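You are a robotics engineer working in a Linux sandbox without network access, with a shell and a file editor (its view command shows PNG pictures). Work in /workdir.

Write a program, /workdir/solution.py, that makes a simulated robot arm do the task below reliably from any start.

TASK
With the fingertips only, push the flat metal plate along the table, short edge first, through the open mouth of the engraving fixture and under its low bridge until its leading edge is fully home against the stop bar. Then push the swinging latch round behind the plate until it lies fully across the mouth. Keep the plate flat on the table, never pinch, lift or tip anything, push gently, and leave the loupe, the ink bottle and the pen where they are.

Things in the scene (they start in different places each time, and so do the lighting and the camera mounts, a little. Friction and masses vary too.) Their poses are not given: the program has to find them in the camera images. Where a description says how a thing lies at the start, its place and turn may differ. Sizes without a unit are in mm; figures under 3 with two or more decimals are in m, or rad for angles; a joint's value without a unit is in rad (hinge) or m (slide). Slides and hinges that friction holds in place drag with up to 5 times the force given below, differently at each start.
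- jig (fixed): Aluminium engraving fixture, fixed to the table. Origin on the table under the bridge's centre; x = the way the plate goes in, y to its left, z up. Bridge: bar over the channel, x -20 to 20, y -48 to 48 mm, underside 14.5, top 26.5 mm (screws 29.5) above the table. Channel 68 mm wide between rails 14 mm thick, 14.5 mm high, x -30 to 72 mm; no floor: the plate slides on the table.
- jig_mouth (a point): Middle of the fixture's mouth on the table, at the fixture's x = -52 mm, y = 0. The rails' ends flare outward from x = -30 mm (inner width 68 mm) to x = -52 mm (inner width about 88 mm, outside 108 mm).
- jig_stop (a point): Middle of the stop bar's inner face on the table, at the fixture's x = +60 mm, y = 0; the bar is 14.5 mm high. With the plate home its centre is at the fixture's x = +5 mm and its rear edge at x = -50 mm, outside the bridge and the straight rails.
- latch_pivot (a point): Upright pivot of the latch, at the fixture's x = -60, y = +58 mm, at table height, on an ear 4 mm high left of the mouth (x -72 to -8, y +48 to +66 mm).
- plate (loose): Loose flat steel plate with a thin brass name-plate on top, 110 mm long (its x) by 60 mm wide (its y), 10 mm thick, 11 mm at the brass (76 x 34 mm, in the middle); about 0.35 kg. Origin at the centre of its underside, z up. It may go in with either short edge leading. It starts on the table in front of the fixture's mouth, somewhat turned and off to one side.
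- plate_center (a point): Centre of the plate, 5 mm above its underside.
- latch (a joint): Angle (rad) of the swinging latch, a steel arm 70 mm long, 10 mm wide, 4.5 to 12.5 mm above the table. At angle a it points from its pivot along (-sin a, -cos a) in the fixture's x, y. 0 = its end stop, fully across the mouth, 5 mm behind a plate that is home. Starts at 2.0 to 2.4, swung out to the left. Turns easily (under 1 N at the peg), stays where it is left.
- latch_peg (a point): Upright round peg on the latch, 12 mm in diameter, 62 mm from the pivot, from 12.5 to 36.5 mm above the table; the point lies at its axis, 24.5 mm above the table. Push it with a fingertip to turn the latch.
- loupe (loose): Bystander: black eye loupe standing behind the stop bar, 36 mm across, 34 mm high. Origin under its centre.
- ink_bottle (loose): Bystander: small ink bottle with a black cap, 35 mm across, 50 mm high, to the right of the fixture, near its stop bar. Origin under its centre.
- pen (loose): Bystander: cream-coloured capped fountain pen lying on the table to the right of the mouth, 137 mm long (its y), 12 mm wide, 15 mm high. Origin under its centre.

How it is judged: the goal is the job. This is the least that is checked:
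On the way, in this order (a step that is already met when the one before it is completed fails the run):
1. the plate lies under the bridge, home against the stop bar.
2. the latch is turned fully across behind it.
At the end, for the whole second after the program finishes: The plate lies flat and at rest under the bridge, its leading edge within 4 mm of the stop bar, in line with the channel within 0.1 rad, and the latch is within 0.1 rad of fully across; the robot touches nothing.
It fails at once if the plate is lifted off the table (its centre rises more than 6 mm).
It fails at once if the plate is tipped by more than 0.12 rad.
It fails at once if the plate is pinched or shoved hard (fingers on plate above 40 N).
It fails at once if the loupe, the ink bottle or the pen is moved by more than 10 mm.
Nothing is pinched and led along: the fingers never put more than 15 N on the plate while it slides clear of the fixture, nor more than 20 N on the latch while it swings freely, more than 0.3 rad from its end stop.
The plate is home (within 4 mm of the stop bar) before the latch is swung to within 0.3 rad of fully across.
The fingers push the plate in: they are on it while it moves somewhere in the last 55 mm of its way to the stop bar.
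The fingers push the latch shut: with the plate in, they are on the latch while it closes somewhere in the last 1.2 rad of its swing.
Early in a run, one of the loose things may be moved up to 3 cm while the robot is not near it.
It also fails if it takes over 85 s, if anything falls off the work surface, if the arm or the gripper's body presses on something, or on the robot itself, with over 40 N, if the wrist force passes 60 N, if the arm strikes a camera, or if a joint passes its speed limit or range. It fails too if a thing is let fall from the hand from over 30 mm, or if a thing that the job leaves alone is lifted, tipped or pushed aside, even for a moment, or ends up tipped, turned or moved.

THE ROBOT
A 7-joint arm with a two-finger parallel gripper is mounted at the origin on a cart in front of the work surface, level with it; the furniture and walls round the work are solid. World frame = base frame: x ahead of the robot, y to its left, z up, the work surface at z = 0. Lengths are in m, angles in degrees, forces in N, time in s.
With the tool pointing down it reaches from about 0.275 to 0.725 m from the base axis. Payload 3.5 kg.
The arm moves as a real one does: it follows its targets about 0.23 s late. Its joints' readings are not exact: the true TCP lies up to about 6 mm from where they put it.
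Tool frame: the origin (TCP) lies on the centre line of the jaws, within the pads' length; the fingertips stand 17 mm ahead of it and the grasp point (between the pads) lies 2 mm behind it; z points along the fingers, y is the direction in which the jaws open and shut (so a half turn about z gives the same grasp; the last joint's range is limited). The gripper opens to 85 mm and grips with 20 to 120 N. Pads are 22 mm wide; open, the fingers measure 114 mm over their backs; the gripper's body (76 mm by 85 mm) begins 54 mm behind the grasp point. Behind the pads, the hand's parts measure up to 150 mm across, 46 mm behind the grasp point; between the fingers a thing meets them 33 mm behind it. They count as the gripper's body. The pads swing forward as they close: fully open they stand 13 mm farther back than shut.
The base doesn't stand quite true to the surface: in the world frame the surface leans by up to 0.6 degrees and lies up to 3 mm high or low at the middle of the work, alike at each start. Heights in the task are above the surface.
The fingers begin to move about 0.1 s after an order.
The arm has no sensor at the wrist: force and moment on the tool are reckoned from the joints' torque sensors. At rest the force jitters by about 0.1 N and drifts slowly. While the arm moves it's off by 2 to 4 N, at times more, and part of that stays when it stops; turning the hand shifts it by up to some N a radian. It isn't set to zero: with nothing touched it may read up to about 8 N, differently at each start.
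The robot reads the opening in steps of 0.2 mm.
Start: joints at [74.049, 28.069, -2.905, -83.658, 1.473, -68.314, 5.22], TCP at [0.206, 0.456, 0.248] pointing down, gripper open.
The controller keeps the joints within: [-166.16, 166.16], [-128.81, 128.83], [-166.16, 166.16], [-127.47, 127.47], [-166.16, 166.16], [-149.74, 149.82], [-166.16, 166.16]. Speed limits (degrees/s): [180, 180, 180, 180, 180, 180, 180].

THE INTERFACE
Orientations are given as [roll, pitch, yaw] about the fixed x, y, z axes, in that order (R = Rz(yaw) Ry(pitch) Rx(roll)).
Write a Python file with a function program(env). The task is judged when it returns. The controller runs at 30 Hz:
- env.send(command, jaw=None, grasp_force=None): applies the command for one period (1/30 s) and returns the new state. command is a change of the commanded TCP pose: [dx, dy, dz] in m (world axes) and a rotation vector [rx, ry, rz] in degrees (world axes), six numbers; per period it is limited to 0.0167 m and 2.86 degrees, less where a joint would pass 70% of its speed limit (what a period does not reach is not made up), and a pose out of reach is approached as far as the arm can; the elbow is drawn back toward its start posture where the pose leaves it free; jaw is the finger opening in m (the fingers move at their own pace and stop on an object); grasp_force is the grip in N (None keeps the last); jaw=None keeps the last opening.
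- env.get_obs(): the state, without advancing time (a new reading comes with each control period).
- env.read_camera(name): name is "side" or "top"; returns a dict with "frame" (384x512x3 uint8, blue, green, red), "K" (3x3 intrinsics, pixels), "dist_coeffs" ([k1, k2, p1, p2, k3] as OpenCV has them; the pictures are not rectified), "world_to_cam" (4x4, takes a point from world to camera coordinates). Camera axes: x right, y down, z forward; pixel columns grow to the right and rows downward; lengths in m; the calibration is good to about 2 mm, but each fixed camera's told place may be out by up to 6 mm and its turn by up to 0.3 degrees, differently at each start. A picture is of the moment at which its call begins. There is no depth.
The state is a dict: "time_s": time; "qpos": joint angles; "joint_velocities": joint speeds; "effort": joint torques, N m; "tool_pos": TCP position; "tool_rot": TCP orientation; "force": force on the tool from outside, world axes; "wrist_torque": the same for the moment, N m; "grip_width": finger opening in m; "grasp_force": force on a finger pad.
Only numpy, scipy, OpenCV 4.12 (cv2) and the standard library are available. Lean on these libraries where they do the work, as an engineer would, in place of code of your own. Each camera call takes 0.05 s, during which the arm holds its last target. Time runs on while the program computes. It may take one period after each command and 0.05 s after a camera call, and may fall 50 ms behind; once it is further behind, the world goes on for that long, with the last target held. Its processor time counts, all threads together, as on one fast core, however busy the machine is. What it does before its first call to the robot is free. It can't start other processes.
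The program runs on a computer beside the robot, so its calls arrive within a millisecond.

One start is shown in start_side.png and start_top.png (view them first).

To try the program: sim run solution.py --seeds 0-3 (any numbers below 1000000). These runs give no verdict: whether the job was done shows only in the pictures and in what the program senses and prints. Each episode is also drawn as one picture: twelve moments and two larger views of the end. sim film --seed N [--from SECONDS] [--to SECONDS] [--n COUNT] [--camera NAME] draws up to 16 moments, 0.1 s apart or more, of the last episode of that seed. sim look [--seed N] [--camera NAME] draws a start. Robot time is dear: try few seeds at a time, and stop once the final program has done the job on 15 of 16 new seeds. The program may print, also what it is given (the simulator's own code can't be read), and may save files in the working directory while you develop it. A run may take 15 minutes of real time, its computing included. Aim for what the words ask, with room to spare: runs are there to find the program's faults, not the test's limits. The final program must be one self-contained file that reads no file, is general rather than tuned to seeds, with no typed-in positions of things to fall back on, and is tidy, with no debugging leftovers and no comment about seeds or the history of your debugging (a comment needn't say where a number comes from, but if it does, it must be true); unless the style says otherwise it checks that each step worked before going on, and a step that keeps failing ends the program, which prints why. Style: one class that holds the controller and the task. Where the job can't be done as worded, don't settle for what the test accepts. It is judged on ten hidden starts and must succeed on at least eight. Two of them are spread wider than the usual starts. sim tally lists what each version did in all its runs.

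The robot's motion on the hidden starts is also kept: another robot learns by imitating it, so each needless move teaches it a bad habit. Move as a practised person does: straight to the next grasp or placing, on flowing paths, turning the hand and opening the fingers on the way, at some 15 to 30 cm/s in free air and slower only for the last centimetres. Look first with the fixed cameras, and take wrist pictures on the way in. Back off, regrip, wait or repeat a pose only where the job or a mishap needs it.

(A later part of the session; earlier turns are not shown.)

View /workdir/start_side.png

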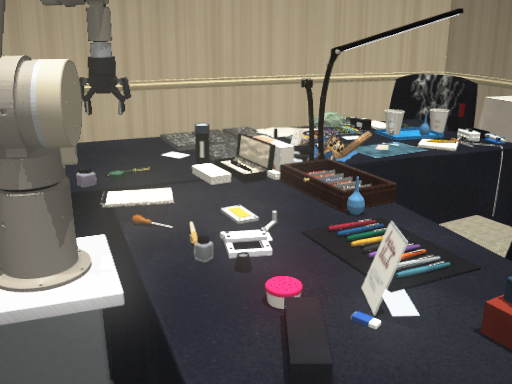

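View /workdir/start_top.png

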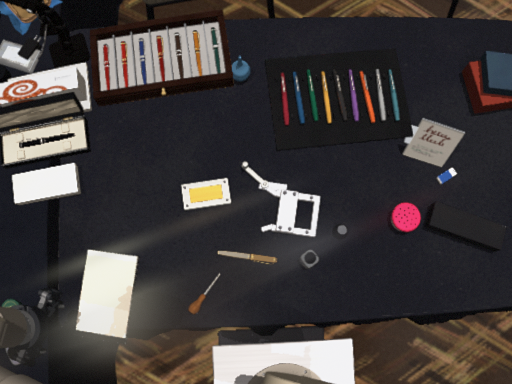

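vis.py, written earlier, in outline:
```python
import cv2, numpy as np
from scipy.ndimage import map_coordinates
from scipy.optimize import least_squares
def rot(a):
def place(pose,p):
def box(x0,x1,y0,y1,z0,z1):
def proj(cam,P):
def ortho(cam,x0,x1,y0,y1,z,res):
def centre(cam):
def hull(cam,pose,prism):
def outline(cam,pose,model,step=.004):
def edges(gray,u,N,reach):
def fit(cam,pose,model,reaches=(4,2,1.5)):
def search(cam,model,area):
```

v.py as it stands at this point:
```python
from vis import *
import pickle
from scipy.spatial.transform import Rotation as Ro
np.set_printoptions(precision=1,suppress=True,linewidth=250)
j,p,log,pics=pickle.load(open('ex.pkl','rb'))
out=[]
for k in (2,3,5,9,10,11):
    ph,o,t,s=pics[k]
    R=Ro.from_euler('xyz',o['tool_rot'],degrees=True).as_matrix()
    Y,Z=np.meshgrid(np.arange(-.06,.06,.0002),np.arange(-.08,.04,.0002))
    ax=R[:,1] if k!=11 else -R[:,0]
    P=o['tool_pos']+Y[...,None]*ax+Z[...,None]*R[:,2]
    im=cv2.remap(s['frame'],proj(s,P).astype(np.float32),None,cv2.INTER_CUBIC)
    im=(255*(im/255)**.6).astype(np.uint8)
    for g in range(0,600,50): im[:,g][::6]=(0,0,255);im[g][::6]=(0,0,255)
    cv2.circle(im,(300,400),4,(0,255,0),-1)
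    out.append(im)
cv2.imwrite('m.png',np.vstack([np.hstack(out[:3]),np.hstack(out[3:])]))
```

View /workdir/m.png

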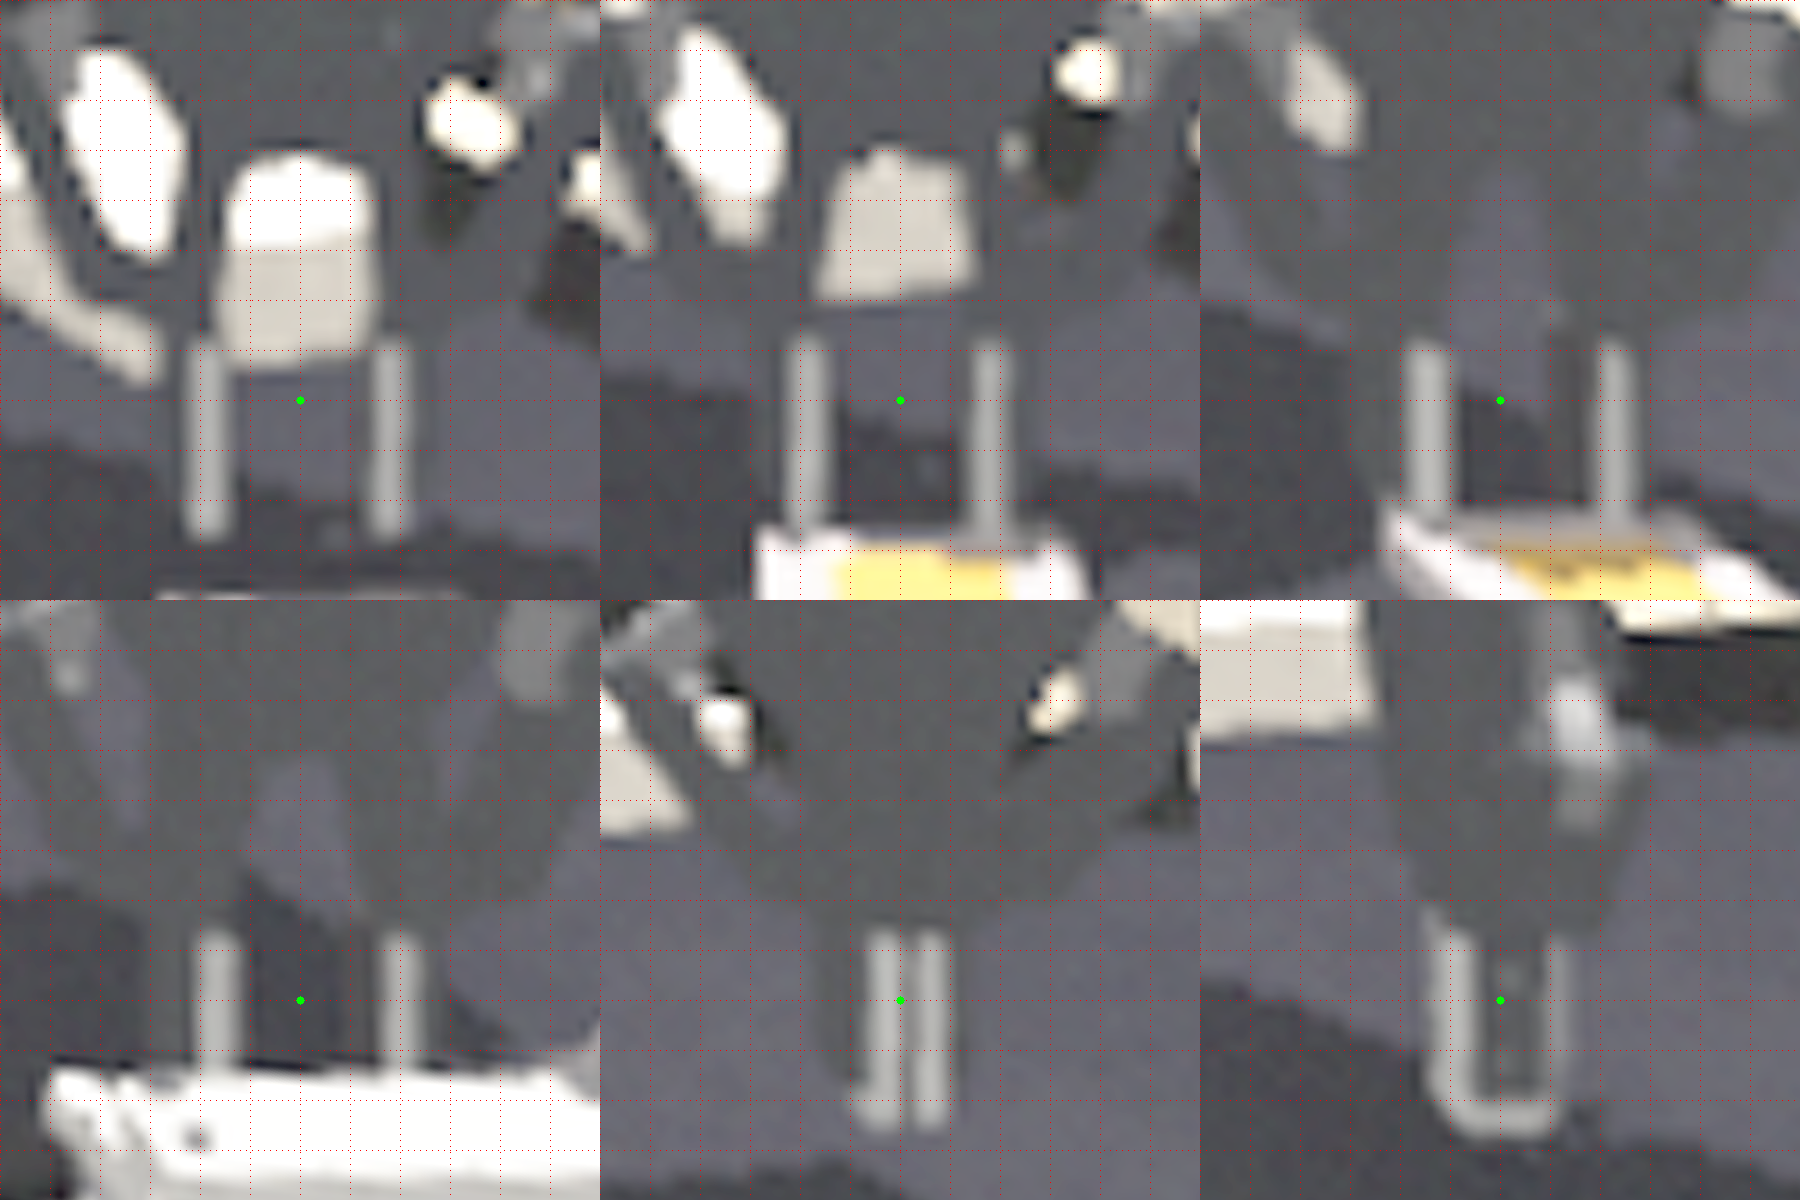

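```bash
cd /workdir; cat > st.py <<'E'
import numpy as np
def law(x,y,th,W0,S0,WM,SM,goal,hmin):
    L=max(goal-x,hmin)
    G=np.array([[S0**2*L+W0**2*L**3/3,W0**2*L*L/2],[W0**2*L*L/2,W0**2*L]])
    l=-np.linalg.solve(G,[y+np.tan(th)*L,th])
    return np.clip(W0**2*(l[0]*L+l[1]),-WM,WM),np.clip(S0**2*l[0],-SM,SM)
def run(x,y,th,*a):
    x+=55*np.cos(th)+4;y+=55*np.sin(th);m=99
    while x<20:
        w,s=law(x,y,th,*a)
        x+=np.cos(th)-s*np.sin(th);y+=np.sin(th)+s*np.cos(th);th+=w
        t=np.linspace(0,110,23)
        for sg in(1,-1):
            px=x-t*np.cos(th)-sg*30*np.sin(th);py=y-t*np.sin(th)+sg*30*np.cos(th)
            lim=np.interp(px,[-52,-30],[44,34]);ok=px>(-72 if sg>0 else -52)
            lim=np.where(px<-52,48,lim)
            if ok.any(): m=min(m,(lim-sg*py)[ok].min())
    return m
rng=np.random.default_rng(0)
def starts(k,dist,n=300):
    r=np.random.default_rng(1)
    for i in range(n):
        a=r.uniform(0,6.28);d=dist*r.uniform(15,30)
        yield -210+k*r.uniform(-20,20)+d*np.cos(a),k*r.uniform(-20,20)+d*np.sin(a),k*r.uniform(-.3,.3)
for a in[(.012,.15,.014,.15,-45,30),(.012,.15,.014,.2,-50,30),(.01,.2,.014,.2,-50,30),(.01,.2,.014,.25,-55,35),(.01,.2,.018,.25,-55,30),(.01,.25,.012,.3,-55,35)]:
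    print(a,[(round(np.mean(m>2),2),round(np.mean(m>-4),2)) for m in(np.array([run(*s,*a) for s in starts(k,d)]) for k,d in((1,0),(1.4,0),(1,1),(1.4,1)))])
E
python3 st.py | sed 's/np.float64//g'
cat > v.py <<'E'
from vis import *
import pickle
j,p,log,pics=pickle.load(open('ex.pkl','rb'))
for ph,o,t,s in pics[3:8]:
    h=np.r_[o['tool_pos'][:2],np.radians(o['tool_rot'][2])-np.pi]
    q,*r=fit(t,np.r_[place(h,[.066,0]),h[2]],PLATE,(6,4,2,1.5))
    print(ph,np.round((q-h)[:2]@rot(h[2])*1e3,1),np.degrees(q[2]-h[2]).round(1),r)
E
python3 v.py
```

```text
(0.012, 0.15, 0.014, 0.15, -45, 30) [((1.0), (1.0)), ((0.94), (0.96)), ((0.97), (0.99)), ((0.9), (0.94))]
(0.012, 0.15, 0.014, 0.2, -50, 30) [((1.0), (1.0)), ((0.95), (0.97)), ((0.97), (0.99)), ((0.93), (0.95))]
(0.01, 0.2, 0.014, 0.2, -50, 30) [((1.0), (1.0)), ((0.96), (0.98)), ((0.98), (0.99)), ((0.93), (0.95))]
(0.01, 0.2, 0.014, 0.25, -55, 35) [((1.0), (1.0)), ((0.97), (0.99)), ((0.98), (0.99)), ((0.94), (0.96))]
(0.01, 0.2, 0.018, 0.25, -55, 30) [((1.0), (1.0)), ((0.98), (0.99)), ((0.99), (1.0)), ((0.95), (0.97))]
(0.01, 0.25, 0.012, 0.3, -55, 35) [((1.0), (1.0)), ((0.96), (0.99)), ((0.97), (0.99)), ((0.93), (0.96))]
up [64.7 -1.3] 0.0 [np.float64(0.573170731707317), np.float64(-0.10218556645875448), np.float64(0.07995592345312824)]
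push [70.5 -1.4] 0.6 [np.float64(0.8658536585365854), np.float64(-0.12339724518481615), np.float64(0.127775888854185)]
push [70.2 -1.7] 0.7 [np.float64(0.8292682926829268), np.float64(-0.15492538860863142), np.float64(0.12343861600868616)]
push [70.7 -1.1] 0.4 [np.float64(0.7926829268292683), np.float64(-0.13151890085461787), np.float64(0.05961236750277697)]
in [72.3 -0.6] 0.7 [np.float64(0.5609756097560976), np.float64(-0.18206257581849486), np.float64(0.15698037108813573)]
```

```bash
cd /workdir; cat > solution.py <<'E'
"""Push the plate home in the engraving fixture, then push the latch shut behind it.

Both cameras find the fixture and the plate by their bright outlines on the dark cloth. Two
spread fingertips on the plate's rear edge steer it into the channel under camera feedback;
the closed fingertips then sweep the latch's peg round to its end stop.

Lengths are in m and angles in rad. "Scene" coordinates are the top camera's, with the table
at z = 0. A pose on the table is (x, y, heading). A hand pose is (x, y, z, heading) of the
TCP, its heading being the direction in which the fingers' narrow sides push.
"""
from types import SimpleNamespace

import cv2
import numpy as np
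from scipy.interpolate import BSpline
from scipy.ndimage import map_coordinates
from scipy.optimize import least_squares
from scipy.spatial.transform import Rotation


def prism(corners_mm, bottom_mm, top_mm):
    """An upright prism, from its counter-clockwise footprint."""
    return np.array(corners_mm) * 1e-3, bottom_mm * 1e-3, top_mm * 1e-3


def box(x0, x1, y0, y1, bottom, top):
    return prism([(x0, y0), (x1, y0), (x1, y1), (x0, y1)], bottom, top)


# The things, each in its own frame.
PLATE = [box(-55, 55, -30, 30, 0, 10)]
JIG = [
    box(-20, 20, -48, 48, 14.5, 26.5),                               # bridge
    box(-30, 72, 34, 48, 0, 14.5),                                   # rails
    box(-30, 72, -48, -34, 0, 14.5),
    box(60, 72, -34, 34, 0, 14.5),                                   # stop bar
    box(-72, -8, 48, 66, 0, 4),                                      # ear
    prism([(-30, 34), (-25, 44), (-47, 54), (-52, 44)], 0, 14.5),    # flares
    prism([(-52, -44), (-47, -54), (-25, -44), (-30, -34)], 0, 14.5),
]
LATCH = [box(-7, 70, -5, 5, 4.5, 12.5), box(56, 68, -6, 6, 12.5, 36.5)]
PLATE_HALF = 0.055
MOUTH_X, CHANNEL_X, STOP_X = -0.052, -0.030, 0.060
PIVOT = np.array([-0.060, 0.058])
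PEG_ARM, PEG_RADIUS = 0.062, 0.006

# The hand.
PERIOD = 1 / 30
MAX_STEP, MAX_TURN = 0.016, np.radians(2.8)
FACE = 0.011                # TCP to the fingers' pushing sides
TIP = 0.016                 # TCP to the fingertips
BAR_INSET = 0.0045          # pad's face to the middle of the finger's light-grey side
BAR_TOP = 0.020             # that grey side ends this far above the TCP
PUSH_JAW, LATCH_JAW = 0.034, 0.002

# The motion.
FREE_SPEED, PUSH_SPEED, ENTRY_SPEED, CREEP_SPEED = 0.26, 0.08, 0.055, 0.011
ACCELERATION, TURN_RATE = 0.55, np.radians(78)
LANDING_GAP = 0.020         # fingers to plate where they come down
PUSH_HEIGHT, PEG_HEIGHT, CLEAR_HEIGHT = 0.004, 0.020, 0.050    # of the fingertips
MAX_CURVATURE, MAX_CRAB = 14.0, 0.22    # within these the plate stays flush on both fingers
HAND_FOLLOW = 0.85          # share of the latch's angle by which the hand turns with it
ATTEMPTS = 3


def unit(angle):
    return np.stack([np.cos(angle), np.sin(angle)], axis=-1)


def wrap(angle, period=2 * np.pi):
    return (angle + period / 2) % period - period / 2


def place(pose, points):
    """Take points (x, y and any further columns) from the frame at `pose` to its parent."""
    out = np.array(points, float)
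    c, s = unit(pose[2])
    out[..., :2] = out[..., :2] @ [[c, s], [-s, c]] + pose[:2]
    return out


def compose(frame, pose):
    return place(frame, pose) + [0, 0, frame[2]]


def relative(frame, pose):
    """`pose` as seen from `frame`."""
    return place([0, 0, -frame[2]], np.subtract(pose, frame))


def spline(controls, count=120):
    """Points of a smooth curve from the first control point to the last."""
    knots = np.r_[0, 0, 0, np.linspace(0, 1, len(controls) - 2), 1, 1, 1]
    return BSpline(knots, np.array(controls), 3)(np.linspace(0, 1, count))


class StepFailed(Exception):
    """A step did not have its effect; the message says why."""


class PlateLoader:
    """The controller and the task."""

    def __init__(self, env):
        self.env = env
        self.obs = env.get_obs()
        self.forces = [self.obs["force"]]
        self.command = np.r_[self.obs["tool_pos"], np.radians(self.obs["tool_rot"][2])]
        self.offset = np.zeros(3)           # TCP in the scene minus TCP by the joints
        self.offset_cov = np.diag([0.006, 0.006, 0.004]) ** 2
        self.side_fix = np.zeros(6)         # turn and shift that put the side camera in the scene
        self.jig = self.plate = self.latch = None

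    # ---------------------------------------------------------------- cameras

    def look(self, name):
        """Take a picture, and note where the hand was at that moment."""
        self.obs = self.env.get_obs()
        shot = self.env.read_camera(name)
        view = SimpleNamespace(
            name=name, hand=self.hand(), K=shot["K"], dist=shot["dist_coeffs"],
            told=shot["world_to_cam"],
            gray=cv2.cvtColor(shot["frame"], cv2.COLOR_BGR2GRAY).astype(np.float32))
        self.mount(view, self.side_fix if name == "side" else np.zeros(6))
        return view

    @staticmethod
    def mount(view, fix):
        rotation, translation = view.told[:3, :3], view.told[:3, 3]
        view.eye = fix[3:] - rotation.T @ translation
        view.rotation = Rotation.from_rotvec(fix[:3]).as_matrix() @ rotation

    @staticmethod
    def project(view, points):
        """Pixels of an array of scene points of any shape."""
        rays = (points - view.eye) @ view.rotation.T
        flat = rays[..., :2] / rays[..., 2:]
        r2 = np.sum(flat ** 2, axis=-1, keepdims=True)
        k1, k2, p1, p2, k3 = view.dist
        skew = np.array([p2, p1])
        flat = flat * (1 + r2 * (k1 + r2 * (k2 + r2 * k3)) + 2 * (flat @ skew)[..., None])
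        return (flat + r2 * skew) * np.diag(view.K)[:2] + view.K[:2, 2]

    @staticmethod
    def sample(image, pixels):
        return map_coordinates(image, [pixels[..., 1], pixels[..., 0]], order=1, mode="nearest")

    def normals(self, view, points, directions):
        """Unit vectors in the picture across short scene lines, pointing to their right."""
        along = self.project(view, points + 1e-3 * directions) - self.project(view, points)
        return along[..., ::-1] * [-1, 1] / np.linalg.norm(along, axis=-1, keepdims=True)

    def cover(self, view, things):
        """Mask of the pixels on the given (pose, model) pairs."""
        mask = np.zeros_like(view.gray)
        for pose, model in things:
            for footprint, *heights in model:
                corners = np.array([[*xy, z] for xy in footprint for z in heights])
                pixels = np.round(16 * self.project(view, place(pose, corners)))
                cv2.fillConvexPoly(mask, cv2.convexHull(pixels.astype(np.int32)), 1, shift=4)
        return mask

    def outline(self, view, pose, model, others=()):
        """Model points that should show against the cloth, and their outward picture normals."""
        eye = relative(pose, [*view.eye[:2], 0])[:2]
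        points, directions = [], []
        for footprint, bottom, top in model:
            for a, b in zip(footprint, np.roll(footprint, -1, axis=0)):
                length = np.linalg.norm(b - a)
                along = (b - a) / length
                faces_camera = (eye - a) @ [along[1], -along[0]] > 0
                for s in np.arange(0.003, length - 0.002, 0.004):
                    points.append([*(a + s * along), bottom if faces_camera else top])
                    directions.append([*along, 0])
        points = np.array(points)
        normals = self.normals(view, place(pose, points), place([0, 0, pose[2]], directions))
        pixels = self.project(view, place(pose, points))
        mask = self.cover(view, [(pose, model), *others])
        free = self.sample(mask, pixels + 2.5 * normals) < 0.1
        free &= self.sample(self.cover(view, others), pixels - normals) < 0.1
        return points[free], normals[free]

    def contrast(self, view, pixels, normals):
        """For each candidate outline, the share that is bright inside and dark outside."""
        inside = self.sample(view.gray, pixels - 1.5 * normals)
        outside = self.sample(view.gray, pixels + 1.5 * normals)
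        return np.clip((inside - outside) / 60, 0, 1).mean(axis=-1)

    def edges(self, view, pixels, normals, reach):
        """Distance along each normal to the step down to the cloth, and whether there is one."""
        steps = np.arange(-reach - 1.5, reach + 1.51, 0.25)
        profile = self.sample(view.gray, pixels[:, None] + steps[:, None] * normals[:, None])
        capped = np.minimum(profile, profile.min(axis=1, keepdims=True) + 70)
        drop = (capped[:, 3:-9] - capped[:, 9:-3]) * (profile[:, 12:] < 0.7 * profile[:, :-12])
        window = drop.argmax(axis=1)[:, None] + np.arange(12)
        fall = np.take_along_axis(np.maximum(-np.diff(profile), 0), window, axis=1) + 1e-6
        return np.average(steps[window] + 0.125, axis=1, weights=fall), drop.max(axis=1) > 22

    def fit(self, view, pixels_at, normals, guess, spread):
        """Parameters that lay an outline on the picture's edges, and which points lie on one."""
        x = np.zeros(len(guess) + 1)    # change in units of `spread`, then the outline's bloom
        for reach in (3.5, 1.5):
            pixels = pixels_at(guess + x[:-1] * spread)
            distance, found = self.edges(view, pixels, normals, reach)
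            targets = pixels + distance[:, None] * normals

            def residuals(x):
                misses = np.sum((pixels_at(guess + x[:-1] * spread) - targets) * normals, axis=1)
                return np.r_[(misses + 0.3 * x[-1]) * found, 0.3 * x]

            result = least_squares(residuals, x, loss="soft_l1" if reach > 2 else "cauchy",
                                   f_scale=0.4, max_nfev=8)
            x = result.x
        return guess + x[:-1] * spread, found & (np.abs(result.fun[:len(found)]) < 0.7)

    def fit_pose(self, view, guess, model, others=()):
        """Refined pose, and the length of outline that bears it out."""
        points, normals = self.outline(view, guess, model, others)
        if len(points) < 10:
            return guess, 0.0
        pose, on_edge = self.fit(view, lambda pose: self.project(view, place(pose, points)),
                                 normals, guess, np.array([0.004, 0.004, 0.05]))
        return pose, 0.004 * on_edge.sum()

    # ------------------------------------------------------ finding the things

    def search(self, view, model, name):
        """Pose of the bright blob within the arm's reach that has the model's footprint."""
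        cell, radius, slack = 0.003, 32, 10
        x, y = np.meshgrid(np.arange(0.2, 0.75, cell), np.arange(-0.55, 0.55, cell))
        plan = self.sample(view.gray, self.project(view, np.dstack([x, y, 0 * x + 0.012])))
        bright = (plan > cv2.medianBlur(plan.astype(np.uint8), 71) + 45.0).astype(np.uint8)
        _, labels, stats, centres = cv2.connectedComponentsWithStats(bright)
        headings = np.radians(np.arange(0, 360, 6))
        stencils = np.zeros((len(headings), 2 * radius + 1, 2 * radius + 1), np.float32)
        for heading, stencil in zip(headings, stencils):
            for footprint, _, _ in model:
                corners = place([0, 0, heading], footprint) / cell + radius
                cv2.fillConvexPoly(stencil, np.round(16 * corners).astype(np.int32), 1, shift=4)
        sizes = stats[:, cv2.CC_STAT_AREA] / stencils[0].sum()
        best, pose = 0.8, None
        for label in np.flatnonzero((sizes > 0.6) & (sizes < 1.4)):
            blob = cv2.getRectSubPix((labels == label).astype(np.float32),
                                     (2 * (radius + slack) + 1,) * 2, tuple(centres[label]))
            for heading, stencil in zip(headings, stencils):
                match = cv2.matchTemplate(blob, stencil, cv2.TM_CCORR_NORMED)
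                _, score, _, corner = cv2.minMaxLoc(match)
                if score > best:
                    origin = (centres[label] + corner - slack) * cell + [x[0, 0], y[0, 0]]
                    best, pose = score, np.r_[origin, wrap(heading)]
        if pose is not None:
            pose, support = self.fit_pose(view, pose, model)
            if support > 0.22:
                return pose
        raise StepFailed(f"the {name} is not to be seen in the top picture")

    def find_latch(self, views):
        """The latch's angle: where its arm and peg make a bright ridge in the pictures."""
        angles = np.arange(-0.1, 2.9, 0.015)
        spine = np.array([[r, 0, 0.010] for r in np.arange(0.018, 0.060, 0.004)]
                         + [[PEG_ARM, 0, z] for z in np.arange(0.018, 0.036, 0.003)])
        directions = np.where(spine[:, 2:] > 0.0125, [0, 0, 1], [1, 0, 0])
        poses = [self.latch_pose(angle) for angle in angles]
        points = np.array([place(pose, spine) for pose in poses])
        directions = np.array([place([0, 0, pose[2]], directions) for pose in poses])
        score = np.zeros(len(angles))
        for view in views:
            pixels = self.project(view, points)
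            across = 4.5 * self.normals(view, points, directions)
            flanks = np.maximum(*(self.sample(view.gray, pixels + s * across) for s in (-1, 1)))
            score += np.clip((self.sample(view.gray, pixels) - flanks) / 100, 0, 1).mean(axis=1)
        if score.max() < 0.3:
            raise StepFailed("the latch is not to be seen")
        peak = np.abs(angles - angles[score.argmax()]) < 0.12
        return np.average(angles, weights=peak * np.maximum(score - 0.7 * score.max(), 0))

    def latch_pose(self, angle):
        return compose(self.jig, [*PIVOT, -angle - np.pi / 2])

    def register_side_camera(self, view):
        """Correct the side camera's told pose so that it agrees with the top camera."""
        things = [(self.jig, JIG), (self.plate, PLATE)]
        latch = [(self.latch_pose(self.latch), LATCH)]
        outlines = [self.outline(view, *thing, latch) for thing in things]
        points = np.vstack([place(pose, own) for (pose, _), (own, _) in zip(things, outlines)])
        normals = np.vstack([own for _, own in outlines])
        shifts = np.mgrid[-12:13, -10:11].reshape(2, -1).T
        scores = self.contrast(view, self.project(view, points) + shifts[:, None], normals)
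        right, down = shifts[scores.argmax()] / view.K[0, 0]

        def pixels_at(fix):
            self.mount(view, fix)
            return self.project(view, points)

        self.side_fix, on_edge = self.fit(view, pixels_at, normals,
                                          np.array([-down, right, 0, 0, 0, 0]),
                                          np.repeat([0.006, 0.010], 3))
        if on_edge.mean() < 0.4:
            raise StepFailed("the side picture does not agree with the top picture")

    def survey(self):
        top, side = self.look("top"), self.look("side")
        self.jig = self.search(top, JIG, "fixture")
        self.jig[2] = self.command[3] + np.pi + wrap(self.jig[2] - self.command[3] - np.pi)
        self.plate = self.search(top, PLATE, "plate")
        self.plate[2] = self.jig[2] + wrap(self.plate[2] - self.jig[2], np.pi)
        self.latch = self.find_latch([top])
        self.register_side_camera(side)
        # The hand is the same after a half turn: push with the side that needs less turning.
        self.command[3] = self.jig[2] + wrap(self.command[3] - self.jig[2], np.pi)

    def see_plate(self, view, guess, wide=False):
        """The plate's pose near `guess` (within 4 cm if `wide`), or None if it is hidden."""
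        others = [(self.jig, JIG), (self.latch_pose(self.latch), LATCH)]
        if wide:
            points, normals = self.outline(view, guess, PLATE)
            shifts = np.mgrid[-10:11, -10:11, :1].reshape(3, -1).T * 0.004
            poses = np.array([guess + [0, 0, turn] for turn in np.linspace(-0.3, 0.3, 7)])
            moved = np.array([place(pose, points[::2]) for pose in poses])[:, None]
            scores = self.contrast(view, self.project(view, moved + shifts[:, None]), normals[::2])
            turn, shift = np.unravel_index(scores.argmax(), scores.shape)
            guess = poses[turn] + shifts[shift]
        pose, support = self.fit_pose(view, guess, PLATE, others)
        return pose if support > (0.24 if wide else 0.15) else None

    def refind_plate(self):
        """Update the resting plate's pose; False if neither camera shows it."""
        for name in ("top", "side"):
            pose = self.see_plate(self.look(name), self.plate, wide=True)
            if pose is not None:
                self.plate = pose
                return True
        return False

    # ------------------------------------------------------ locating the hand

    def hand(self):
        """The hand's pose by the joints' readings."""
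        lag = wrap(np.radians(self.obs["tool_rot"][2]) - self.command[3], np.pi)
        return np.r_[self.obs["tool_pos"], self.command[3] + lag]

    def on_table(self, hand):
        """A hand pose as a pose on the table in the scene."""
        return np.r_[hand[:2] + self.offset[:2], hand[3]]

    def hand_at(self, frame, x, y, tip_height, turn=0.0):
        """The hand pose that puts the fingertips at a place given in `frame`."""
        tcp = place(frame, [x, y, tip_height + TIP])
        return np.r_[tcp - self.offset, frame[2] + turn]

    def learn_offset(self, direction, miss, sigma):
        """Kalman update: along `direction` the TCP proved `miss` farther on than believed."""
        variance = direction @ self.offset_cov @ direction + sigma ** 2
        if miss ** 2 < 16 * variance:
            gain = self.offset_cov @ direction / variance
            self.offset += gain * miss
            self.offset_cov -= np.outer(gain, gain) * variance

    def see_fingers(self, view):
        """Refine the offset from the fingers' two light-grey sides in a side picture."""
        cell = 0.0005
        ahead, left = (np.r_[unit(view.hand[3] + turn), 0] for turn in (0, np.pi / 2))
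        mark = view.hand[:3] + self.offset + FACE * ahead + [0, 0, BAR_TOP]
        up, across = np.mgrid[-64:41, -90:91] * cell
        points = mark + across[..., None] * left + up[..., None] * [0, 0, 1]
        patch = np.minimum(self.sample(view.gray, self.project(view, points)), 170)
        up, across = np.mgrid[-40:17, -58:59] * cell
        off_bar = np.abs(np.abs(across) - self.obs["grip_width"] / 2 - BAR_INSET)
        bars = cv2.GaussianBlur(((off_bar < 0.0033) & (up < 0)).astype(np.float32), (0, 0), 2.5)
        match = cv2.matchTemplate(patch, bars, cv2.TM_CCOEFF_NORMED,
                                  mask=(off_bar < 0.007).astype(np.float32))
        _, score, _, (column, row) = cv2.minMaxLoc(np.nan_to_num(match, posinf=0))
        if score < 0.75:
            return
        seen = mark + cell * (column - 32) * left + [0, 0, cell * (row - 24)]
        slopes = (self.project(view, mark + 1e-3 * np.eye(3)) - self.project(view, mark)).T / 1e-3
        before = self.offset.copy()
        misses = self.project(view, seen) - self.project(view, mark)
        for slope, miss, sigma in zip(slopes, misses, (0.4, 0.6)):
            self.learn_offset(slope, miss - slope @ (self.offset - before), sigma)

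    # ----------------------------------------------------------------- motion

    def step(self, target, jaw=None):
        """Command one period's motion toward a hand pose."""
        change = target - self.command
        change /= max(1, np.linalg.norm(change[:3]) / MAX_STEP, abs(change[3]) / MAX_TURN)
        self.command = self.command + change
        self.obs = self.env.send([*change[:3], 0, 0, np.degrees(change[3])], jaw, 20)
        self.forces.append(self.obs["force"])

    def now(self):
        return self.env.get_obs()["time_s"]

    def resistance(self, direction, memory=24):
        """How far the force against a motion along `direction` exceeds its recent level."""
        return (np.median(self.forces[-memory:], axis=0) - self.forces[-1]) @ direction

    def timed(self, path, speed=FREE_SPEED, first=0.0, last=0.0):
        """Yield a path's hand pose for each coming period, within the speed limits."""
        moves = np.diff(path, axis=0)
        lengths = np.linalg.norm(moves[:, :3], axis=1) + 1e-9
        turning = TURN_RATE * lengths / (np.abs(moves[:, 3]) + 1e-12)
        speeds = np.minimum(speed, np.r_[first, turning[:-1], last])
        distance = 2 * ACCELERATION * np.r_[0, np.cumsum(lengths)]
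        reachable = speeds ** 2 + np.abs(distance[:, None] - distance)
        speeds = np.sqrt(reachable.min(axis=1))
        times = self.now() + np.r_[0, np.cumsum(2 * lengths / (speeds[1:] + speeds[:-1]))]
        while (time := self.now()) < times[-1]:
            yield np.array([np.interp(time + PERIOD, times, axis) for axis in path.T])

    def run_to_stop(self, path, speed, contact, first=0.0):
        """Follow a path, creeping from shortly before `contact` until something stops the hand.

        Returns how far past `contact` the hand was stopped, or None if it was not.
        """
        ahead = np.r_[unit(contact[3]), 0]
        overrun = np.linspace(path[-1], contact + np.r_[0.009 * ahead, 0], 30)[1:]
        speeds = np.r_[np.broadcast_to(speed, len(path) - 1), np.full(30, CREEP_SPEED)]
        for target in self.timed(np.vstack([path, overrun]), speeds, first):
            self.step(target)
            past = (self.hand() - contact)[:3] @ ahead
            if self.resistance(np.r_[unit(self.hand()[3]), 0]) > (4.5 if past > -0.005 else 11):
                self.step(self.hand() - np.r_[0.003 * unit(self.hand()[3]), 0, 0])
                return past
        return None

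    def withdraw(self, back):
        """Ease off backwards and rise clear of everything."""
        frame, height = self.on_table(self.command), self.command[2] + self.offset[2] - TIP
        top = max(height, CLEAR_HEIGHT) + 0.01
        controls = [(0, height), (-0.008, height), (-0.012, top), (-back, top + 0.01)]
        for target in self.timed(spline([self.hand_at(frame, x, 0, z) for x, z in controls])):
            self.step(target)
        for _ in range(8):
            self.step(self.command)

    # --------------------------------------------------------------- the plate

    def land_behind_plate(self):
        """Come down behind the plate, watching it on the way, and feel for the table."""
        def above(height):
            return self.hand_at(self.plate, -PLATE_HALF - FACE - LANDING_GAP, 0, height)

        goal = above(0)
        slow = min(0.010, 0.002 + 2.5 * np.sqrt(self.offset_cov[2, 2]))
        cruise = self.command + [0.45, 0.45, 0.2, 0.6] * (above(0.10) - self.command)
        swoop = spline([self.command, cruise, above(0.10), above(slow)])
        probe = np.linspace(above(slow), above(-0.012), 20)[1:]
        speeds = np.r_[np.full(len(swoop) - 1, FREE_SPEED), np.full(20, CREEP_SPEED)]
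        look_heights, drift = [0.13, 0.055], np.zeros(4)
        fingers_seen = False
        for target in self.timed(np.vstack([swoop, probe]), speeds):
            drift += 0.2 * ((above(0) - goal) * [1, 1, 0, 1] - drift)
            self.step(target + drift, PUSH_JAW)
            height = self.hand()[2] - goal[2]
            if height < 0.018 and self.resistance([0, 0, -1], memory=9) > 3.5:
                break
            if look_heights and height < look_heights[0]:
                look_heights.pop(0)
                self.refind_plate()
            elif height < 0.022 and not fingers_seen:
                fingers_seen = True
                self.see_fingers(self.look("side"))
        else:
            raise StepFailed("the fingertips did not find the table")
        touch = self.hand()[2]
        self.step(np.r_[self.command[:2], touch + PUSH_HEIGHT, self.command[3]])
        if touch - goal[2] > slow:
            raise StepFailed("the fingertips came down on something")
        self.learn_offset(np.array([0, 0, 1]), TIP - touch - self.offset[2], 0.0003)
        self.see_fingers(self.look("side"))
        if not self.refind_plate():
            raise StepFailed("the plate is hidden from both cameras")
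        gap, beside, _ = relative(self.on_table(self.hand()), self.plate) - [PLATE_HALF + FACE, 0, 0]
        if gap < 0.002 or abs(beside) > max(gap, 0.010):
            raise StepFailed("the plate is no longer just ahead of the fingers")

    @staticmethod
    def steering(nose):
        """Curvature and crab that bring the plate's leading edge onto the channel's line.

        They start the least-effort manoeuvre that ends in line at the mouth.
        """
        x, y, heading = nose
        run = max(MOUTH_X - x, 0.035)
        effects = np.array([[run ** 3 / 3, run ** 2 / 2], [run ** 2 / 2, run]])
        gramian = MAX_CURVATURE ** 2 * effects + 2 * MAX_CRAB ** 2 * np.diag([run, 0])
        shift, turn = -np.linalg.solve(gramian, [y + np.tan(heading) * run, heading])
        return (MAX_CURVATURE * np.clip(MAX_CURVATURE * (shift * run + turn), -1, 1),
                MAX_CRAB * np.clip(2 * MAX_CRAB * shift, -1, 1))

    def track_plate(self, name, grip, start):
        """Look at the pushed plate; returns its pose relative to the hand."""
        view = self.look(name)
        if name == "side":
            self.offset_cov += np.diag([0.0005, 0.0005, 0.0002]) ** 2
            self.see_fingers(view)
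        expected = compose(self.on_table(view.hand), grip)
        travel = relative(start, expected)[0]
        pose = self.see_plate(view, expected if travel > 0 else start)
        if pose is None:
            return grip
        self.plate = pose
        if relative(start, pose)[0] < 0.003:
            if travel > 0.015:
                raise StepFailed("the plate does not move with the fingers")
            return grip
        self.learn_offset(np.r_[unit(view.hand[3]), 0], relative(expected, pose)[0],
                          0.001 if name == "top" else 0.003)
        seen = relative(self.on_table(view.hand), pose)
        if abs(seen[1]) > 0.016 or abs(seen[2]) > 0.3:
            raise StepFailed("the plate slipped off the fingers")
        return grip + [0, 0.6, 0.6] * (seen - grip)

    def steer_plate_in(self):
        """Meet the plate's rear edge and steer the plate until its front is in the channel."""
        rear = -PLATE_HALF - FACE
        meet = [self.hand_at(self.plate, rear + x, 0, PUSH_HEIGHT) for x in (-0.008, -0.003, 0.001)]
        speed = 0.045
        for target in self.timed(spline([self.command, *meet], 30), PUSH_SPEED, last=speed):
            self.step(target)
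        start, grip = self.plate, np.array([-rear, 0, 0])
        began = last = looked = self.now()
        cameras = ["top", "side"]
        while True:
            plate = compose(self.on_table(self.command), grip)
            nose = relative(self.jig, compose(plate, [PLATE_HALF, 0, 0]))
            if nose[0] > CHANNEL_X + 0.030:
                return grip
            time = self.now()
            wanted = PUSH_SPEED if nose[0] < MOUTH_X - 0.012 else ENTRY_SPEED
            speed += np.clip(wanted - speed, -0.005, 0.005)
            curvature, crab = self.steering(nose)
            advance = min(speed * max(time - last, PERIOD), MAX_TURN / (abs(curvature) + 1e-6))
            last = time
            nose = compose(self.jig, compose(nose, advance * np.array([1, crab, curvature])))
            hand = compose(nose, relative(compose(grip, [PLATE_HALF, 0, 0]), np.zeros(3)))
            self.step(np.r_[hand[:2] - self.offset[:2], self.command[2], hand[2]])
            if self.resistance(np.r_[unit(hand[2]), 0]) > 10 or time - began > 8:
                self.step(self.hand() - np.r_[0.004 * unit(hand[2]), 0, 0])
                raise StepFailed("the plate caught on its way into the channel")
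            if time - looked > 0.2 and relative(self.jig, self.plate)[0] < CHANNEL_X - PLATE_HALF - 0.01:
                looked = time
                grip = self.track_plate(cameras[0], grip, start)
                cameras.reverse()

    def push_plate_home(self):
        self.land_behind_plate()
        grip = self.steer_plate_in()
        home = compose(self.jig, [STOP_X - PLATE_HALF, 0, 0])
        x, y, heading = compose(home, relative(grip, np.zeros(3)))
        contact = np.r_[[x, y] - self.offset[:2], self.command[2], heading]
        near = contact - np.r_[0.003 * unit(heading), 0, 0]
        past = self.run_to_stop(np.linspace(self.command, near, 40), PUSH_SPEED, contact, ENTRY_SPEED)
        self.plate = compose(self.on_table(self.hand()), grip)
        if past is None:
            raise StepFailed("the plate never met the stop bar")
        if past < -0.003:
            raise StepFailed(f"the plate stuck {-1e3 * past:.0f} mm short of the stop bar")
        self.offset[:2] -= (past - 0.001) * unit(heading)

    # --------------------------------------------------------------- the latch

    def behind_peg(self, angle, tip_height=PEG_HEIGHT):
        """The hand pose in which the fingers touch the peg of a latch at `angle`."""
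        turn = -HAND_FOLLOW * angle
        xy = PIVOT + PEG_ARM * unit(-angle - np.pi / 2) - (FACE + PEG_RADIUS) * unit(turn)
        return self.hand_at(self.jig, *xy, tip_height, turn)

    def push_latch_shut(self):
        """Leave the plate, loop over the pivot to the peg's far side and sweep it round."""
        start = self.latch + 0.17
        swing = np.array([self.behind_peg(angle) for angle in np.linspace(start, 0.05, 80)])
        heading = swing[0, 3]
        off = self.command - np.r_[0.010 * unit(self.command[3]), 0, 0]
        lift = np.r_[off[:2], max(off[2], self.behind_peg(0, 0.040)[2]), off[3]]
        over = self.hand_at(self.jig, *PIVOT, 0.040)
        turn_in = self.behind_peg(start + 0.45, 0.030)
        lead_in = self.behind_peg(start + 0.15)
        over[3] = (off[3] + heading) / 2
        turn_in[3] = lead_in[3] = heading
        loop = spline([self.command, off, lift, over, turn_in, lead_in, swing[0]])
        began = self.now()
        for target in self.timed(loop, last=ENTRY_SPEED):
            self.step(target, LATCH_JAW if self.now() - began > 0.3 else None)
            if np.linalg.norm(self.forces[-1] - np.median(self.forces[-24:], axis=0)) > 18:
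                raise StepFailed("the hand met something on its way to the latch")
        past = self.run_to_stop(swing, FREE_SPEED, self.behind_peg(0), ENTRY_SPEED)
        if past is None:
            raise StepFailed("the latch never met its end stop")
        if past < -0.003:
            raise StepFailed(f"the latch stuck {-1e3 * past:.0f} mm short of its end stop")

    # ---------------------------------------------------------------- the task

    def look_for_plate_again(self):
        self.withdraw(0.05)
        self.refind_plate()

    def look_for_latch_again(self):
        self.withdraw(0.09)
        self.latch = self.find_latch([self.look("top"), self.look("side")])

    @staticmethod
    def attempt(action, recover):
        for tries_left in reversed(range(ATTEMPTS)):
            try:
                return action()
            except StepFailed as failure:
                if not tries_left:
                    raise
                print(f"Trying again: {failure}.")
                recover()

    def run(self):
        try:
            self.attempt(self.survey, lambda: self.step(self.command))
            self.attempt(self.push_plate_home, self.look_for_plate_again)
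            self.attempt(self.push_latch_shut, self.look_for_latch_again)
            print("The plate is home and the latch is shut.")
        except StepFailed as failure:
            print(f"Giving up: {failure}.")
        if self.jig is not None:
            self.withdraw(0.02)


def program(env):
    PlateLoader(env).run()
E
cat > t.py <<'E'
from solution import *
import pickle,glob,time
np.set_printoptions(precision=1,suppress=True,linewidth=200)
class Env:
    def __init__(s,d): s.d=d
    def get_obs(s): return s.d['obs']
    def read_camera(s,n): return s.d[n]
for f in sorted(glob.glob('d/*.pk')):
    d=pickle.load(open(f,'rb'));L=PlateLoader(Env(d));t=time.process_time();L.survey();t=time.process_time()-t
    k=np.array([1e3,1e3,57.3]);r=[]
    for n in('top','side'):
        t0=time.process_time();q=L.see_plate(L.look(n),L.plate+[.02,-.02,.1],True);t0=time.process_time()-t0
        r.append(None if q is None else relative(L.plate,q)*k)
    print(f'{t:.2f} {t0:.3f}',relative(L.jig,L.plate)*k,round(L.latch,2),round(L.find_latch([L.look('side')]),2),L.side_fix*np.repeat([57.3,1e3],3),r)
j,p,log,pics=pickle.load(open('ex.pkl','rb'))
ph,o,t,s=pics[0];E=Env(dict(obs=o,top=t,side=s));L=PlateLoader(E);L.survey()
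for ph,o,t,s in pics[1:10]:
    E.d=dict(obs=o,top=t,side=s);L.offset=np.array([0,0,-.001]);L.offset_cov=np.diag([.006,.006,.0003])**2
    L.see_fingers(L.look('side'));print(ph,L.offset*1e3)
E
OMP_NUM_THREADS=1 python3 t.py
```

```text
0.33 0.026 [-217.4   -6.6   -3.1] 2.23 2.22 [-0.3  0.2  0.  -7.5  0.2 -0.6] [array([0., 0., 0.]), array([ 0.2, -0. , -0.1])]
0.29 0.027 [-198.1   16.     7.8] 2.21 2.2 [-0.3 -0.2  0.3  0.3 -3.  -3.9] [array([-0.,  0.,  0.]), array([ 0.1,  0.1, -0.1])]
0.29 0.025 [-226.9   -6.5  -11.7] 2.28 2.28 [ -0.6   0.4  -0.1   2.1 -18.   -5. ] [array([ 0.,  0., -0.]), array([-0. , -0. ,  0.3])]
0.29 0.026 [-204.8   -8.1  -11.4] 2.36 2.35 [ -0.   -0.5  -0.1 -17.7   3.    1.2] [array([-0., -0.,  0.]), array([ 0.1, -0.1, -0.4])]
0.29 0.026 [-226.9   -8.2  -15.8] 2.02 2.03 [  0.1  -0.6  -0.5 -14.5  -8.7   3.8] [array([ 0.,  0., -0.]), array([ 0.7, -0.1, -0.4])]
0.31 0.027 [-206.8    8.   -15.5] 2.1 2.11 [ 0.1 -0.2 -0.4 -1.3 -6.7  0. ] [array([ 0.,  0., -0.]), array([ 0.4, -0.1, -0.1])]
0.31 0.025 [-191.2    3.2   -5.9] 2.28 2.26 [ -0.2   0.5  -0.    3.9 -20.5  -2.8] [array([-0.,  0., -0.]), array([ 0.4, -0. , -0.1])]
0.29 0.026 [-217.9   14.    11.4] 2.31 2.29 [ -0.2   0.2   0.2   5.9 -15.3   0.3] [array([-0., -0., -0.]), array([-0.3,  0.5,  0. ])]
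0.31 0.026 [-201.5   15.9   14.3] 2.03 2.02 [ 0.  -0.4 -0.   1.1 -6.6  4.6] [array([-0.1,  0. ,  0. ]), array([-0.2, -0. , -0.4])]
0.28 0.025 [-196.2   -8.1   -4.3] 2.07 2.03 [-0.3  0.3 -0.2 -0.6 -9.7 -1.3] [array([-0. ,  0. , -0.1]), array([0.4, 0.1, 0.2])]
0.28 0.025 [-209.4  -19.3   11.8] 2.17 2.16 [-0.1 -0.2  0.1 -3.9 -6.9 -5.1] [array([-0., -0., -0.]), array([0.2, 0. , 0.3])]
0.31 0.027 [-223.7   16.5  -12.8] 2.37 2.37 [ -0.2  -0.2  -0.2 -11.1  -0.3 -10.7] [array([0., 0., 0.]), array([ 0.2, -0. ,  0.1])]
0.31 0.026 [-215.9  -14.8  -13.3] 2.36 2.37 [ -0.3  -0.6  -0.2 -10.3  -5.1  -2.1] [array([ 0.,  0., -0.]), array([ 0.5, -0.1, -0.4])]
0.28 0.027 [-227.4   17.3  -17. ] 2.36 2.36 [-0.3 -0.1 -0.1  1.1 -5.6 -5.9] [array([ 0., -0.,  0.]), array([ 0.3, -0. , -0.2])]
app [ 0.  0. -1.]
app [ 0.  0. -1.]
up [-2.4  3.3 -1. ]
push [-3.   1.4 -1. ]
push [-2.3  0.2 -1. ]
push [-1.4  0.2 -1. ]
in [-1.4  0.2 -1. ]
in [-1.4  0.2 -1. ]
home [-2.   1.2 -1. ]
```

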